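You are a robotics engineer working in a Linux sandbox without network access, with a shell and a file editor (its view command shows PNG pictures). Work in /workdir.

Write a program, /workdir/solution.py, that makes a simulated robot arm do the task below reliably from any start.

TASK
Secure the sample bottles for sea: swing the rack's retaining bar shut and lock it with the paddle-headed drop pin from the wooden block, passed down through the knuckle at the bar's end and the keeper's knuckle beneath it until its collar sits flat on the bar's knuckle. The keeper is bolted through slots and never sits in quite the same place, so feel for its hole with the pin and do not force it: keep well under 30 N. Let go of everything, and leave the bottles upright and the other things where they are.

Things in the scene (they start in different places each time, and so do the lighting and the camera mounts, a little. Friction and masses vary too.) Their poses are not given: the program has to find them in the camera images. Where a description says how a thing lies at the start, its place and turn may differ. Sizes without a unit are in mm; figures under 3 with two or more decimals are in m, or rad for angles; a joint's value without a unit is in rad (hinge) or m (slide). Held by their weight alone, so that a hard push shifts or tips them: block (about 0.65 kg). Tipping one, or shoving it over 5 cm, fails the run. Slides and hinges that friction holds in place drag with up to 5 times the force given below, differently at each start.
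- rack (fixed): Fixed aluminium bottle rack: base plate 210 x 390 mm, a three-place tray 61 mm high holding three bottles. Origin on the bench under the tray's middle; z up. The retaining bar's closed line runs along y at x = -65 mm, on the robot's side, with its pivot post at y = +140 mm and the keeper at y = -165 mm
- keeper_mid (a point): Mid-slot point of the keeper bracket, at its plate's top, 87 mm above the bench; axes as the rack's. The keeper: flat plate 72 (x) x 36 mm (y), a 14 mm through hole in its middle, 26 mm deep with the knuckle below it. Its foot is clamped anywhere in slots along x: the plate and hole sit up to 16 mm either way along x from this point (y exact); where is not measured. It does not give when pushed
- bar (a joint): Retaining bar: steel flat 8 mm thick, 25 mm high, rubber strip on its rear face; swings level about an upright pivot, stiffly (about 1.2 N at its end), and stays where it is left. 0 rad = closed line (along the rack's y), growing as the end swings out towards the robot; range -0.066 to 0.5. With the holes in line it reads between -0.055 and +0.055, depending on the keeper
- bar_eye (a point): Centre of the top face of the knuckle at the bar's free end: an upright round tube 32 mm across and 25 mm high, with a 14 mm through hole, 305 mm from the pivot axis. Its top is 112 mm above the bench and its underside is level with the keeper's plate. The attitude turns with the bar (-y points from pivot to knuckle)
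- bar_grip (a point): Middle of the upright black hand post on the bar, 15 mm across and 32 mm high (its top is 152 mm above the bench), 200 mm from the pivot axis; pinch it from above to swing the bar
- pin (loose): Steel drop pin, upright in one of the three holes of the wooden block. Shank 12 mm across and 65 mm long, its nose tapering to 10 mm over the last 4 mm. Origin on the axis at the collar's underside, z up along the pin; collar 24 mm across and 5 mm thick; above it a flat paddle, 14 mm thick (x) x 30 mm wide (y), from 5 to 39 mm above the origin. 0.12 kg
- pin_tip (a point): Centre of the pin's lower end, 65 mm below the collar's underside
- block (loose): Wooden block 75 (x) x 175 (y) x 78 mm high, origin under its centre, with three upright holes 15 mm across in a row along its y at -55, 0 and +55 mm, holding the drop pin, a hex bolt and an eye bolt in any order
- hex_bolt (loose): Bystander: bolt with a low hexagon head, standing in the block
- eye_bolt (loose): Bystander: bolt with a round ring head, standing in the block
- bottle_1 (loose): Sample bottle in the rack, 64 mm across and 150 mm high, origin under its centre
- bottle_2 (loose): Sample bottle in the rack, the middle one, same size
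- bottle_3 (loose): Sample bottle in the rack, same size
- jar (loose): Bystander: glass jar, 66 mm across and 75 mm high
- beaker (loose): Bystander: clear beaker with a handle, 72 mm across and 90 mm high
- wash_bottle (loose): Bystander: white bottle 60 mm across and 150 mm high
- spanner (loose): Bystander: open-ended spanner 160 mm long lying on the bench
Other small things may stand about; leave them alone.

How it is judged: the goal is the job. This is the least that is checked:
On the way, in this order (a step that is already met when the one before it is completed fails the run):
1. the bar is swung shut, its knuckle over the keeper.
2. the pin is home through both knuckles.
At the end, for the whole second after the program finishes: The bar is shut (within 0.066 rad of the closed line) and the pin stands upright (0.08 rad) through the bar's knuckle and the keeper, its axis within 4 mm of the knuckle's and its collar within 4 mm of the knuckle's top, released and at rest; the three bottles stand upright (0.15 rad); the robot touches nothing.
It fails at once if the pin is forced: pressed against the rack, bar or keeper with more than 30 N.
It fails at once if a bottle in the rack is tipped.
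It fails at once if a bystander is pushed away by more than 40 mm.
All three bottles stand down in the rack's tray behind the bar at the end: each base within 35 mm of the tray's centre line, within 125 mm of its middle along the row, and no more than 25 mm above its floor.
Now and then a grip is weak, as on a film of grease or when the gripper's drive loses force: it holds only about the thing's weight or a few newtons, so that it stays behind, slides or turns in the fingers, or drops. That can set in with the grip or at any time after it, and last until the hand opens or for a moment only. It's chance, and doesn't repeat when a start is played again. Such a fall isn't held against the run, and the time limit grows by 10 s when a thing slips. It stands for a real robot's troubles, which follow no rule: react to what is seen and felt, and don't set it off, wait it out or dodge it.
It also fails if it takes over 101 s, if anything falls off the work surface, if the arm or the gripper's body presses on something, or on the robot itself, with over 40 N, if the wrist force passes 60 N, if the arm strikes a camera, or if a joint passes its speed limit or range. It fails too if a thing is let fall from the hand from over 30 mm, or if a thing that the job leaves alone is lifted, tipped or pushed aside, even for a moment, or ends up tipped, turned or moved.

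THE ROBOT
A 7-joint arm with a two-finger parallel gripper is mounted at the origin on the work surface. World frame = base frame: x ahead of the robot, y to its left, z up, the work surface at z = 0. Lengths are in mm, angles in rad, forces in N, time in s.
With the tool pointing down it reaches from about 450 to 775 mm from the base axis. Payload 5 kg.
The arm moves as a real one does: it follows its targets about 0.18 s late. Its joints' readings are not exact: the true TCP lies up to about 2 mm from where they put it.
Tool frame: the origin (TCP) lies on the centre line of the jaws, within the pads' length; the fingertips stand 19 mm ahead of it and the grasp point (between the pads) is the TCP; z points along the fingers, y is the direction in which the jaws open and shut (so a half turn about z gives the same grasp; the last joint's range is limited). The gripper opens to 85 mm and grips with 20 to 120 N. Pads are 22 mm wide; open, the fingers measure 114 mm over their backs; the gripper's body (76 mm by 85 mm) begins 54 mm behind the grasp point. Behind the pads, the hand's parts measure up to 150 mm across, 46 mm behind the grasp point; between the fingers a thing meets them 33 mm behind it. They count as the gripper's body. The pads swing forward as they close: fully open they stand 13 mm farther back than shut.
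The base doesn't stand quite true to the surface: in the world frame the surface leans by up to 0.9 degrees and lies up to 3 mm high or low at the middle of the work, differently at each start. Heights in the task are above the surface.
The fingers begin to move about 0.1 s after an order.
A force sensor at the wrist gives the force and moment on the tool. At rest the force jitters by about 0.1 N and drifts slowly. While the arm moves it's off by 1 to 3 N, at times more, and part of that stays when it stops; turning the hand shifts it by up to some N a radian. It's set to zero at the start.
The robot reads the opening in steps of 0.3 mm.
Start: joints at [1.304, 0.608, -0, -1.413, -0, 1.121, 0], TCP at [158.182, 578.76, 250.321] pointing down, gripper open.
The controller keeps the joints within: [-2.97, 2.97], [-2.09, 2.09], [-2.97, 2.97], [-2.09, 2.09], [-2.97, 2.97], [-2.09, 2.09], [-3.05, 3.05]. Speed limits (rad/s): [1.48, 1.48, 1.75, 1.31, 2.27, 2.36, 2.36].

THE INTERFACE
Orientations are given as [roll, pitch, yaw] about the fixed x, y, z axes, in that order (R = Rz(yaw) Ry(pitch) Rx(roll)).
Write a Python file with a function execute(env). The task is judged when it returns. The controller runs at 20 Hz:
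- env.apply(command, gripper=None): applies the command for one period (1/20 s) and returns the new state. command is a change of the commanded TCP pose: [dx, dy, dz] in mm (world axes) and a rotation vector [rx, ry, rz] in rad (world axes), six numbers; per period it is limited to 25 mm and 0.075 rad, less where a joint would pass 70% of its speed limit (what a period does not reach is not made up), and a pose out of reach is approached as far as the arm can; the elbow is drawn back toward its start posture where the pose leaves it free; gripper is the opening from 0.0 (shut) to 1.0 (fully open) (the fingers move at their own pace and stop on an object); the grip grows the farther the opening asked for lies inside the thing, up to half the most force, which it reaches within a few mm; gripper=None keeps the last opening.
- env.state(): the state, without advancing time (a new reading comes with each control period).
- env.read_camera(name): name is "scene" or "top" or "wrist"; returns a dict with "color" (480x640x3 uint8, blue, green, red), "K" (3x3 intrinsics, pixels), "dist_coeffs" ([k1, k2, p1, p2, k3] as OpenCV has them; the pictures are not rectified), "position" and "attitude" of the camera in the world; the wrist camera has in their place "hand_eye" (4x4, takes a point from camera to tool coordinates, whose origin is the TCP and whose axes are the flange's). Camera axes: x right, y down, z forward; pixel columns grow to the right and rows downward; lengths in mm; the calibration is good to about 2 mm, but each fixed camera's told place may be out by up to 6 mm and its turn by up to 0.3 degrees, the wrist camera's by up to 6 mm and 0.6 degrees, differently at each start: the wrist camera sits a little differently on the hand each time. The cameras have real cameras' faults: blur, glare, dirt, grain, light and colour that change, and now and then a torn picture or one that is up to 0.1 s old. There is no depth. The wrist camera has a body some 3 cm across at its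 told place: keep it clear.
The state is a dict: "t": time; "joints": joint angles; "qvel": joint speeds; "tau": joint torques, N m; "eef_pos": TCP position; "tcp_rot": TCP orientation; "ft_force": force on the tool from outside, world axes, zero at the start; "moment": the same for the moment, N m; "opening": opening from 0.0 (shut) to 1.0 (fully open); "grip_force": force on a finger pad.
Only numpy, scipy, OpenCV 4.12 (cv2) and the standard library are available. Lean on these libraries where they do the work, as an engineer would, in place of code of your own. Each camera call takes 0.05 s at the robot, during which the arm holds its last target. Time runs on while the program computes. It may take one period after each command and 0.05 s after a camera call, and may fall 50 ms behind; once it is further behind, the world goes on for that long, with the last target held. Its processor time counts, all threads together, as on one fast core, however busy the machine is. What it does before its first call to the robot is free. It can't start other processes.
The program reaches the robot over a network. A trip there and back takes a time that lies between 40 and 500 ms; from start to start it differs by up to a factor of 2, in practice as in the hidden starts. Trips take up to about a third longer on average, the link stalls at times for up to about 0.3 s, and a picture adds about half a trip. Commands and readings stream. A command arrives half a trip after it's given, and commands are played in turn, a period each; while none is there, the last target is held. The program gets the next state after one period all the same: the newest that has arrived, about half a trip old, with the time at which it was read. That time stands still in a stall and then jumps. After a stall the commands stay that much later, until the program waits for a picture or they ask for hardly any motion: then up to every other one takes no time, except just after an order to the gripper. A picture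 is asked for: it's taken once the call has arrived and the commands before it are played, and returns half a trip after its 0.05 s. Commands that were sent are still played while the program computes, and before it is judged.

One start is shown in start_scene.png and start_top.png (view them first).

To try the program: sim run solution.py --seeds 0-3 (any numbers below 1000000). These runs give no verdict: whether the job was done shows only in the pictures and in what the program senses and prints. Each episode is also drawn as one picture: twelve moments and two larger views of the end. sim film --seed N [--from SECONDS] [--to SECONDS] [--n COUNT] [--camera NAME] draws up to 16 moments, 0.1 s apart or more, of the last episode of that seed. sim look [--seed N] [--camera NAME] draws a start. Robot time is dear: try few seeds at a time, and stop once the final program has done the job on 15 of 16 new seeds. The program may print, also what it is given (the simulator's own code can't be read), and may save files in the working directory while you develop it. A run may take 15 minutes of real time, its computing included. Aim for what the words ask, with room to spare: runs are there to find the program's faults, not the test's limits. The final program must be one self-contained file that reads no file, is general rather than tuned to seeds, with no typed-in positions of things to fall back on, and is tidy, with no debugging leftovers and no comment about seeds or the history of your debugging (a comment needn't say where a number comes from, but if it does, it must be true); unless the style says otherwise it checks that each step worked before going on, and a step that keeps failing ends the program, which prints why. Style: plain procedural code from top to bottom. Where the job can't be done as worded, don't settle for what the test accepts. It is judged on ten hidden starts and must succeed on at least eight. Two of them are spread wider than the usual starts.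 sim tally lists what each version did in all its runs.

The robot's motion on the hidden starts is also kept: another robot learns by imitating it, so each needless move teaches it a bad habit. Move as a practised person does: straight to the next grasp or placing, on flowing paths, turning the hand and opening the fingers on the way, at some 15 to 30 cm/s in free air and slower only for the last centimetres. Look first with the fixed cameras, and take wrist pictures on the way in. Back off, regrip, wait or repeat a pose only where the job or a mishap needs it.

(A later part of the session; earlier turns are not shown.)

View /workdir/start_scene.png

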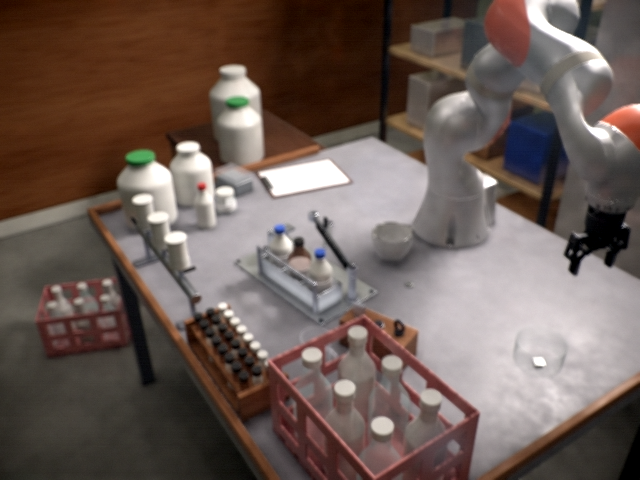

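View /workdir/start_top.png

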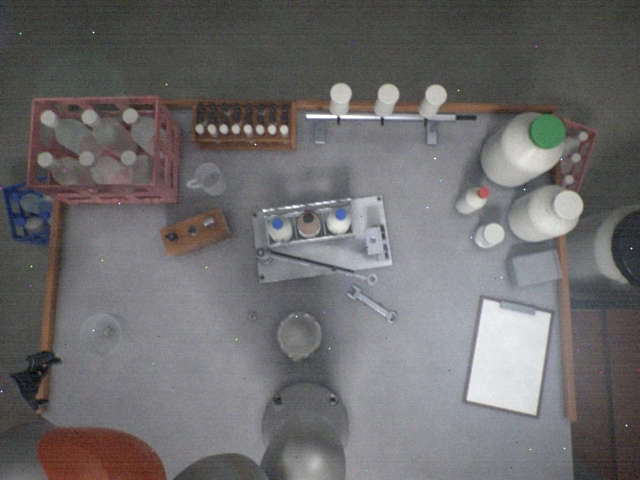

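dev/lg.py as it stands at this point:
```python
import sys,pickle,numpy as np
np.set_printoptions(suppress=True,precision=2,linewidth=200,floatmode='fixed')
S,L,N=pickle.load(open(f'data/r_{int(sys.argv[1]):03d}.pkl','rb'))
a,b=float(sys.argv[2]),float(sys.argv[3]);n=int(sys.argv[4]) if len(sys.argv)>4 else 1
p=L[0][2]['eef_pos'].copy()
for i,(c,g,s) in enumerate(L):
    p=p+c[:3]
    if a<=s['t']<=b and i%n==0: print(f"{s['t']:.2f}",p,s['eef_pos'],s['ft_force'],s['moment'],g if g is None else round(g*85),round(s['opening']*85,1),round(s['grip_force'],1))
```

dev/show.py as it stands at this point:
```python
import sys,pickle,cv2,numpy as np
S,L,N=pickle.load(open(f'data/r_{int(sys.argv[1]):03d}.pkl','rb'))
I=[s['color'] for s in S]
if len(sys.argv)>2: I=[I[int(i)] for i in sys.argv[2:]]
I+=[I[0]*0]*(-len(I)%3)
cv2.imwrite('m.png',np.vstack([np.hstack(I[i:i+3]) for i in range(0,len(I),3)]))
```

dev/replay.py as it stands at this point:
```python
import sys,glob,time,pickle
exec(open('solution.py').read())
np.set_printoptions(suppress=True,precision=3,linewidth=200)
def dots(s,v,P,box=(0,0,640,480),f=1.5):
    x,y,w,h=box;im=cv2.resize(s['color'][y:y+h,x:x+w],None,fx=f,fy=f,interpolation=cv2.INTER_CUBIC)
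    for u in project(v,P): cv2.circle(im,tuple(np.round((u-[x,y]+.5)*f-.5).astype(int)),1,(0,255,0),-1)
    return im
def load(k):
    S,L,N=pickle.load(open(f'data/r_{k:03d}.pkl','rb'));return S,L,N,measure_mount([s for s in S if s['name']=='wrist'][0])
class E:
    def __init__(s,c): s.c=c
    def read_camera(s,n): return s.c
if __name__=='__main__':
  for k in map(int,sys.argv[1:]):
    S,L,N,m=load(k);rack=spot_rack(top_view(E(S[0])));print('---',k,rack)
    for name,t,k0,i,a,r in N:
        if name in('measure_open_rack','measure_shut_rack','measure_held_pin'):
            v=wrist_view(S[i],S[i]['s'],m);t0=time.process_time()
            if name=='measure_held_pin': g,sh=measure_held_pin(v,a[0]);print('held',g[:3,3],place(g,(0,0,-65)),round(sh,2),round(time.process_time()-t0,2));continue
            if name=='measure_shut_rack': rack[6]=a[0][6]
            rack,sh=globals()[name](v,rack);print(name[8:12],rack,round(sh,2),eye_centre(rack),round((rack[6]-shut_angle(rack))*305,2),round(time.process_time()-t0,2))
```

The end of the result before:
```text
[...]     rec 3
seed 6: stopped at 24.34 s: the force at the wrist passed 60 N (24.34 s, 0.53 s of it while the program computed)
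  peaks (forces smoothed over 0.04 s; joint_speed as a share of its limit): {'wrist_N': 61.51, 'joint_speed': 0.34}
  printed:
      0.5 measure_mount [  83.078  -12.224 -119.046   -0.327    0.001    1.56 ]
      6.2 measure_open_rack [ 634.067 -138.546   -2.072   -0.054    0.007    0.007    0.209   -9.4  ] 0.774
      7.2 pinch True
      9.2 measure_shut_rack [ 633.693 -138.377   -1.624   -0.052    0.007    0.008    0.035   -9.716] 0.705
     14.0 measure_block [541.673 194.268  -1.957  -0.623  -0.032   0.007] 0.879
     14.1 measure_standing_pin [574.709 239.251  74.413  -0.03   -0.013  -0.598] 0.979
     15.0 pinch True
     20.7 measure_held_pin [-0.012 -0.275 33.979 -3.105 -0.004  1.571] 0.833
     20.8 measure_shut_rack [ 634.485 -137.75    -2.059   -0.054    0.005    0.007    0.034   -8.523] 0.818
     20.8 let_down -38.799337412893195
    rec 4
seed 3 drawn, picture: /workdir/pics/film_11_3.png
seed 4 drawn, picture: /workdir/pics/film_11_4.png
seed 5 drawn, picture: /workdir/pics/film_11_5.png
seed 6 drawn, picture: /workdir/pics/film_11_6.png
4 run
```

```bash
cd /workdir; python3 dev/lg.py 2 18.5 23 1 | cut -c1-150; python3 dev/show.py 2 3 4 5 6
```

View /workdir/pics/film_11_3.png

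```text
18.68 [ 497.72 -209.98  233.65] [ 497.63 -210.11  234.36] [ 0.20 -0.80 -1.42] [-0.00  0.02  0.00] 0 12.9 59.3
18.73 [ 497.84 -209.70  232.15] [ 497.63 -210.11  234.36] [ 0.30 -0.65 -1.40] [-0.01  0.02  0.01] 0 12.9 59.3
18.78 [ 498.02 -209.27  229.91] [ 497.64 -210.11  234.35] [ 0.25 -0.84 -1.47] [-0.01  0.03  0.00] 0 12.9 59.3
18.83 [ 498.27 -208.72  226.91] [ 497.65 -210.10  234.24] [ 0.40 -0.88 -1.11] [-0.01  0.03  0.00] 0 12.9 59.3
18.88 [ 498.51 -208.16  223.92] [ 497.69 -210.05  233.93] [-0.11 -0.42 -1.12] [-0.01  0.03 -0.00] 0 12.9 59.3
18.93 [ 498.66 -207.89  221.32] [ 497.76 -209.92  233.22] [ 0.03 -0.73 -0.72] [-0.02  0.03 -0.00] 0 12.9 59.3
18.98 [ 498.72 -207.88  219.11] [ 497.89 -209.66  231.75] [-0.71 -0.44 -0.55] [-0.01  0.03 -0.00] 0 12.9 59.3
19.03 [ 498.77 -207.87  217.24] [ 498.05 -209.31  229.89] [-0.36 -0.66 -0.54] [-0.01  0.03 -0.01] 14 12.9 59.3
19.08 [ 498.81 -207.86  215.64] [ 498.22 -208.92  227.67] [-0.26 -0.42 -1.42] [-0.00  0.04 -0.00] 14 12.9 59.2
19.13 [ 498.84 -207.86  214.28] [ 498.37 -208.56  225.30] [-0.28 -0.26 -1.83] [ 0.01  0.04 -0.00] 14 12.9 59.2
19.18 [ 498.87 -207.86  213.13] [ 498.47 -208.32  223.35] [-0.32 -1.02 -1.47] [0.00 0.03 0.00] 14 12.9 59.2
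19.23 [ 498.90 -207.85  212.15] [ 498.57 -208.15  221.16] [-0.96 -0.94 -1.39] [ 0.01  0.01 -0.01] 14 13.9 2.6
19.28 [ 498.94 -207.84  210.42] [ 498.67 -208.02  218.87] [-0.45 -0.96 -0.14] [-0.00  0.03 -0.00] 14 13.9 0.0
19.33 [ 498.98 -207.84  208.94] [ 498.73 -207.96  217.14] [-0.29 -0.71 -0.37] [ 0.00  0.03 -0.00] 14 13.9 0.0
19.38 [ 499.01 -207.83  207.68] [ 498.78 -207.92  215.89] [-0.51 -0.98 -0.39] [-0.01  0.03  0.00] 14 13.9 0.0
19.43 [ 499.04 -207.83  206.61] [ 498.83 -207.89  214.31] [-0.44 -0.70 -0.01] [0.00 0.03 0.00] 14 13.9 0.0
19.48 [ 499.06 -207.83  205.63] [ 498.88 -207.88  212.93] [-0.07 -1.00 -0.90] [ 0.00  0.02 -0.00] 14 13.9 0.0
19.53 [ 499.09 -207.82  204.66] [ 498.92 -207.87  211.52] [ 0.12 -0.83 -0.29] [-0.01  0.03 -0.01] 14 13.9 0.0
19.58 [ 499.11 -207.82  203.69] [ 498.95 -207.86  210.15] [ 0.01 -0.52 -0.32] [-0.00  0.03 -0.00] 14 13.9 0.0
19.62 [ 499.14 -207.82  202.72] [ 498.97 -207.85  209.09] [-0.25 -0.61 -0.49] [-0.00  0.03 -0.00] 14 13.9 0.0
19.67 [ 499.16 -207.81  201.74] [ 499.00 -207.84  208.08] [-0.05 -0.27 -0.20] [-0.00  0.02 -0.00] 14 13.9 0.0
19.73 [ 499.19 -207.81  200.77] [ 499.04 -207.83  206.60] [-0.16 -0.48  0.06] [-0.00  0.03 -0.00] 14 13.9 0.0
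19.78 [ 499.21 -207.81  199.80] [ 499.07 -207.84  205.55] [ 0.11 -1.40 -0.18] [-0.00  0.03 -0.01] 14 13.9 0.0
19.83 [ 499.24 -207.80  198.82] [ 499.09 -207.83  204.52] [ 0.36 -0.80 -0.23] [0.00 0.03 0.00] 14 13.9 0.0
19.88 [ 499.26 -207.80  197.85] [ 499.12 -207.83  203.52] [-0.08 -0.04 -0.11] [0.00 0.03 0.00] 14 13.7 0.0
19.93 [ 499.28 -207.80  196.88] [ 499.14 -207.82  202.70] [-0.51 -0.38  0.21] [0.00 0.03 0.00] 14 13.7 0.0
19.98 [ 499.30 -207.80  195.90] [ 499.17 -207.81  201.55] [-0.52 -0.09  0.22] [ 0.01  0.03 -0.00] 14 13.7 0.0
20.03 [ 499.32 -207.79  194.93] [ 499.20 -207.81  200.57] [-0.84 -0.18 -0.01] [-0.00  0.03  0.00] 14 13.7 0.0
20.07 [ 499.34 -207.79  193.96] [ 499.21 -207.82  199.75] [-0.48 -0.10 -0.70] [ 0.00  0.03 -0.01] 14 13.7 0.0
20.12 [ 499.36 -207.79  192.98] [ 499.24 -207.81  198.78] [-0.41 -0.71 -0.72] [-0.00  0.03 -0.00] 14 13.7 0.0
20.18 [ 499.38 -207.79  192.01] [ 499.26 -207.81  197.80] [-0.38 -0.77 -0.76] [-0.00  0.03  0.00] 14 13.7 0.0
20.23 [ 499.40 -207.79  191.03] [ 499.29 -207.81  196.67] [-0.90 -0.47 -0.23] [-0.00  0.04 -0.00] 14 13.7 0.0
20.28 [ 499.42 -207.78  190.06] [ 499.31 -207.80  195.69] [-0.53 -0.71 -0.82] [-0.01  0.03 -0.00] 14 13.7 0.0
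20.33 [ 499.44 -207.78  189.09] [ 499.33 -207.80  194.72] [-1.04 -0.30 -0.40] [-0.00  0.04 -0.01] 14 13.7 0.0
20.38 [ 499.46 -207.78  188.11] [ 499.34 -207.80  193.75] [-0.50 -0.70 -0.83] [-0.00  0.03 -0.01] 14 13.7 0.0
20.43 [ 499.48 -207.78  187.14] [ 499.36 -207.80  192.77] [-0.37 -0.57 -0.60] [ 0.00  0.03 -0.01] 14 13.7 0.0
20.48 [ 499.50 -207.78  186.17] [ 499.39 -207.80  191.80] [-0.31 -0.51 -0.51] [0.00 0.03 0.00] 14 13.7 0.0
20.53 [ 499.52 -207.78  185.19] [ 499.41 -207.79  190.83] [-0.18 -0.69 -0.26] [-0.01  0.03 -0.01] 14 13.7 0.0
20.57 [ 499.54 -207.77  184.22] [ 499.42 -207.79  190.01] [-0.08 -0.82 -0.40] [0.00 0.03 0.00] 14 13.7 0.0
20.63 [ 499.56 -207.77  183.25] [ 499.45 -207.79  188.88] [-0.10 -0.48 -0.72] [ 0.00  0.03 -0.00] 14 13.7 0.0
20.68 [ 499.59 -207.77  182.27] [ 499.47 -207.79  188.07] [-0.63 -0.76 -0.11] [ 0.01  0.03 -0.00] 14 13.7 0.0
20.73 [ 499.61 -207.76  181.30] [ 499.49 -207.78  186.93] [-1.12 -0.72 -0.15] [-0.01  0.03  0.00] 14 13.7 0.0
20.77 [ 499.64 -207.76  180.33] [ 499.50 -207.79  186.12] [-0.76 -0.88 -0.57] [-0.00  0.03 -0.00] 14 13.7 0.0
20.83 [ 499.66 -207.76  179.35] [ 499.53 -207.78  184.98] [-0.14 -0.64 -0.51] [-0.00  0.03 -0.00] 13 13.7 0.0
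20.88 [ 499.69 -207.75  178.38] [ 499.55 -207.78  184.17] [-0.04 -0.06 -0.06] [0.00 0.03 0.00] 13 13.7 0.0
20.93 [ 499.71 -207.75  177.41] [ 499.57 -207.78  183.04] [ 0.34 -0.42  0.14] [ 0.00  0.03 -0.00] 13 13.7 0.0
20.98 [ 499.74 -207.75  176.43] [ 499.60 -207.77  182.07] [-0.18 -0.39 -0.49] [0.00 0.03 0.00] 13 13.7 0.0
21.02 [ 499.76 -207.74  175.46] [ 499.62 -207.77  181.25] [-0.44 -0.11 -0.58] [ 0.00  0.03 -0.00] 13 13.4 0.0
21.08 [ 499.79 -207.74  174.49] [ 499.65 -207.77  180.12] [-0.81 -0.59 -0.29] [-0.00  0.03 -0.01] 13 13.4 0.0
21.13 [ 499.81 -207.74  173.51] [ 499.68 -207.76  179.15] [-0.09 -0.27 -0.13] [-0.00  0.03 -0.00] 13 13.4 0.0
21.17 [ 499.84 -207.73  172.54] [ 499.69 -207.76  178.50] [-0.10 -0.66 -0.09] [-0.01  0.03  0.00] 13 13.4 0.0
21.23 [ 499.86 -207.73  171.57] [ 499.72 -207.76  177.20] [-0.21 -0.25 -0.19] [-0.01  0.04 -0.00] 13 13.4 0.0
21.27 [ 499.89 -207.72  170.60] [ 499.74 -207.75  176.39] [-0.24 -0.60 -0.36] [ 0.00  0.03 -0.00] 13 13.4 0.0
21.32 [ 499.91 -207.72  169.62] [ 499.77 -207.76  175.41] [-0.12 -0.21 -0.47] [-0.00  0.03 -0.00] 13 13.4 0.0
21.38 [ 499.94 -207.72  168.65] [ 499.80 -207.75  174.28] [-0.28 -0.70 -0.46] [-0.01  0.02  0.00] 13 13.4 0.0
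21.43 [ 499.96 -207.71  167.68] [ 499.82 -207.74  173.31] [-0.17 -0.19 -0.38] [-0.00  0.03  0.01] 13 13.4 0.0
21.48 [ 499.99 -207.71  166.70] [ 499.84 -207.74  172.50] [-0.10 -0.02 -0.00] [-0.00  0.03 -0.00] 13 13.4 0.0
21.53 [ 500.01 -207.71  165.73] [ 499.88 -207.73  171.36] [-0.56 -0.46 -0.40] [-0.01  0.03 -0.00] 13 13.4 0.0
21.58 [ 500.04 -207.70  164.76] [ 499.90 -207.73  170.39] [-0.48 -0.48 -0.04] [-0.00  0.03  0.00] 13 13.4 0.0
21.62 [ 500.06 -207.70  163.78] [ 499.91 -207.73  169.58] [-0.43 -0.60 -0.15] [-0.00  0.03 -0.01] 13 13.4 0.0
21.68 [ 500.09 -207.70  162.81] [ 499.95 -207.72  168.44] [-0.33 -0.43  0.05] [ 0.00  0.04 -0.01] 13 13.4 0.0
21.73 [ 500.11 -207.69  161.84] [ 499.97 -207.72  167.63] [ 0.15 -0.49  0.55] [ 0.00  0.03 -0.00] 13 13.4 0.0
21.78 [ 500.14 -207.69  160.86] [ 499.99 -207.72  166.49] [-0.09 -0.29 -0.20] [-0.00  0.03  0.00] 13 13.4 0.0
21.83 [ 500.16 -207.68  159.89] [ 500.04 -207.72  165.55] [-0.62  0.01  9.18] [ 0.14 -0.06  0.00] 13 13.4 4.6
21.88 [ 500.16 -207.68  159.89] [ 500.28 -207.76  165.00] [-1.09  1.66 22.02] [0.46 0.04 0.02] None 13.4 11.2
21.93 [ 500.16 -207.68  159.89] [ 500.69 -207.83  164.36] [-3.04  3.11 39.08] [0.84 0.11 0.02] None 13.4 19.6
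21.98 [ 500.16 -207.68  159.89] [ 500.98 -207.87  163.91] [-3.97  4.30 50.62] [1.06 0.21 0.03] None 13.4 25.7
```

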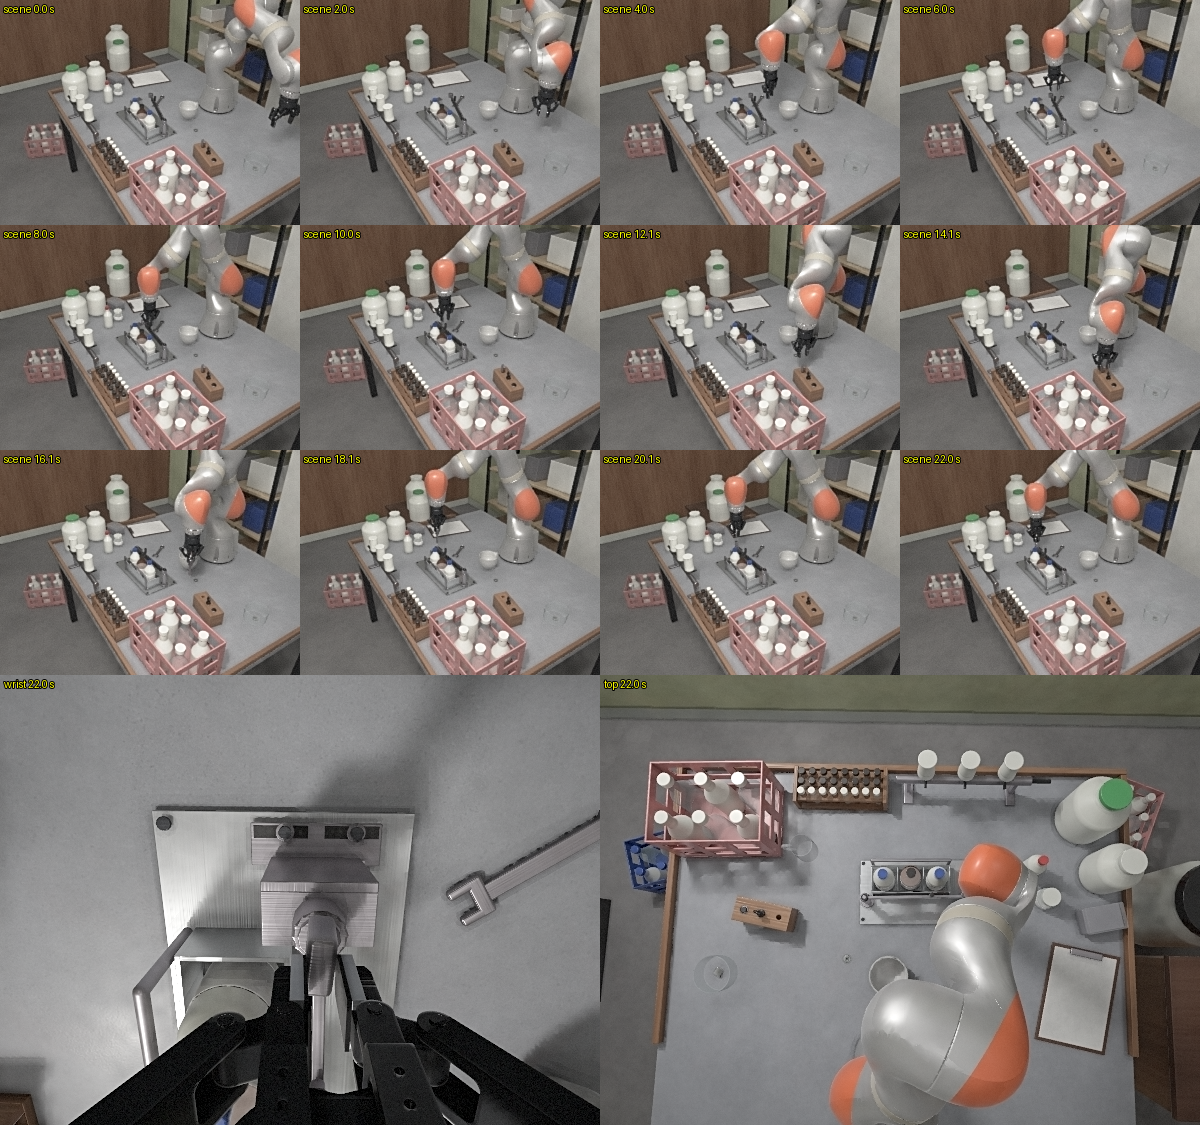

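```bash
cd /workdir; cat > dev/v_held.py <<'E'
import sys;sys.path.insert(0,'dev')
from replay import *
o=[];o2=[]
G=np.linalg.inv(hand_pose((0,0,GRIP_HEIGHT),np.pi/2))
for k in map(int,sys.argv[1:]):
    S,L,N,m=load(k)
    for name,t,k0,i,a,r in N:
        if name=='measure_held_pin':
            v=wrist_view(S[i],S[i]['s'],m);g,sh=measure_held_pin(v,a[0]);print(k,g[:3,3],place(g,(0,0,-65)),sh)
            o.append(dots(S[i],v,place(v['tool']@g,held_pin_edges())[:,0],(295,205,96,190),4))
        if name=='measure_block':
            v=wrist_view(S[i],S[i]['s'],m);b,sh=measure_block(v,a[0]);print(k,b,sh)
            p,sh=measure_standing_pin(v,[leaning_pose(*b)@level_pose(0,y,78) for y in HOLES])
            o2.append(dots(S[i],v,np.vstack([place(leaning_pose(*b),BLOCK_EDGES),place(p,PADDLE_EDGES)[::2]])[:,0],(245,20,192,440),2))
def rows(o): 
    o=o+[o[0]*0]*(-len(o)%5);return np.vstack([np.hstack(o[i:i+5]) for i in range(0,len(o),5)])
cv2.imwrite('m.png',rows(o));cv2.imwrite('m2.png',rows(o2))
E
python3 dev/v_held.py 1 2 3 4 5; python3 dev/lg.py 1 26 31 2 | cut -c1-90 | awk 'NR>8 && NR<40'
```

View /workdir/m.png

View /workdir/m2.png

```text
1 [413.135 204.201  -5.802  -0.563   0.001  -0.   ] 0.961038961038961
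1 [-0.246  0.175 29.437] [-0.169  0.414 94.437] 0.7166666666666667
2 [439.139 415.018  -3.115  -0.192   0.01   -0.003] 0.9375
2 [ 0.335 -0.329 34.351] [ 0.113 -0.423 99.35 ] 0.75
3 [384.844 338.763  -3.613   0.161  -0.001   0.002] 0.6129032258064516
3 [ 3.922  0.987 41.413] [  8.056   0.095 106.281] 0.7166666666666667
4 [541.673 194.268  -1.957  -0.623  -0.032   0.007] 0.8787878787878788
4 [-0.012 -0.275 33.979] [ 2.344 -0.539 98.936] 0.8333333333333334
5 [418.832 417.454  -4.219   0.722   0.003  -0.001] 0.8313253012048193
5 [-0.695  0.368 33.365] [-0.25   0.463 98.363] 0.8666666666666667
26.81 [ 546.72 -201.40  146.92] [ 546.34 -201.34  147.59] [-3.05  0.49  0.40] [0.10 1.06 0
26.91 [ 546.72 -201.40  146.62] [ 546.34 -201.35  147.29] [-3.00  0.52  0.38] [0.08 1.07 0
27.01 [ 546.73 -201.40  146.33] [ 546.34 -201.35  146.99] [-3.00  0.57  0.38] [ 0.07  1.08
27.11 [ 546.73 -201.40  146.03] [ 546.35 -201.36  146.69] [-3.22  0.44  0.46] [ 0.05  1.08
27.21 [ 546.74 -201.40  145.73] [ 546.34 -201.35  146.39] [-3.19  0.41  0.39] [ 0.05  1.08
27.31 [ 546.75 -201.40  145.43] [ 546.35 -201.35  146.09] [-3.04  0.09  0.68] [ 0.04  1.08
27.41 [ 546.75 -201.40  145.13] [ 546.36 -201.35  145.78] [-2.93  0.42  0.54] [ 0.05  1.08
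27.51 [ 546.76 -201.40  144.83] [ 546.36 -201.36  145.49] [-2.93  0.29  0.49] [0.05 1.08 0
27.61 [ 546.76 -201.40  144.53] [ 546.37 -201.36  145.19] [-3.08 -0.04  0.26] [0.04 1.09 0
27.71 [ 546.77 -201.40  144.23] [ 546.38 -201.36  144.89] [-2.97  0.13  0.32] [0.05 1.08 0
27.81 [ 546.77 -201.40  143.93] [ 546.38 -201.35  144.59] [-3.27  0.03  0.38] [0.05 1.08 0
27.91 [ 546.78 -201.40  143.63] [ 546.38 -201.36  144.29] [-3.04  0.36  0.40] [0.04 1.08 0
28.01 [ 546.78 -201.40  143.33] [ 546.39 -201.36  143.99] [-3.00  0.45  0.40] [ 0.04  1.08
28.11 [ 546.79 -201.40  143.03] [ 546.39 -201.36  143.69] [-3.18  0.50  0.71] [0.04 1.08 0
28.21 [ 546.79 -201.40  142.73] [ 546.40 -201.36  143.39] [-3.39  0.51  0.72] [ 0.03  1.08
28.30 [ 546.80 -201.40  142.43] [ 546.40 -201.36  143.11] [-3.45  0.38  1.10] [ 0.03  1.09
28.41 [ 546.80 -201.40  142.13] [ 546.41 -201.36  142.79] [-3.63  0.40  0.74] [ 0.03  1.09
28.51 [ 546.81 -201.40  141.83] [ 546.41 -201.36  142.49] [-3.80  0.95  0.64] [ 0.03  1.08
28.61 [ 546.81 -201.40  141.53] [ 546.42 -201.36  142.19] [-3.91  0.72  0.86] [ 0.02  1.08
28.71 [ 546.82 -201.40  141.23] [ 546.43 -201.36  141.89] [-3.38  0.67  0.56] [ 0.02  1.09
28.81 [ 546.82 -201.40  140.93] [ 546.43 -201.37  141.59] [-3.41  0.44  0.60] [ 0.03  1.09
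28.90 [ 546.83 -201.40  140.63] [ 546.43 -201.36  141.32] [-3.22  0.24  0.80] [ 0.03  1.09
29.01 [ 546.84 -201.40  140.33] [ 546.43 -201.37  140.99] [-3.75  0.42  0.85] [ 0.02  1.09
29.11 [ 546.84 -201.40  140.03] [ 546.44 -201.37  140.69] [-3.38  0.32  0.55] [ 0.01  1.09
29.21 [ 546.85 -201.40  139.73] [ 546.45 -201.37  140.39] [-3.68  0.38  1.00] [ 0.01  1.09
29.31 [ 546.85 -201.40  139.43] [ 546.45 -201.37  140.09] [-3.58  0.25  0.76] [ 0.01  1.09
29.41 [ 546.86 -201.40  139.13] [ 546.46 -201.37  139.79] [-3.68  0.17  0.77] [ 0.01  1.09
29.51 [ 546.86 -201.40  138.83] [ 546.46 -201.37  139.49] [-3.54  0.20  1.07] [ 0.01  1.10
29.61 [ 546.87 -201.41  138.53] [ 546.47 -201.36  139.19] [-3.57  0.01  0.83] [ 0.01  1.09
29.71 [ 546.87 -201.41  138.23] [ 546.47 -201.37  138.89] [-3.59  0.07  0.82] [ 0.01  1.09
29.81 [ 546.88 -201.41  137.93] [ 546.48 -201.37  138.59] [-3.32  0.41  0.85] [ 0.01  1.09
```

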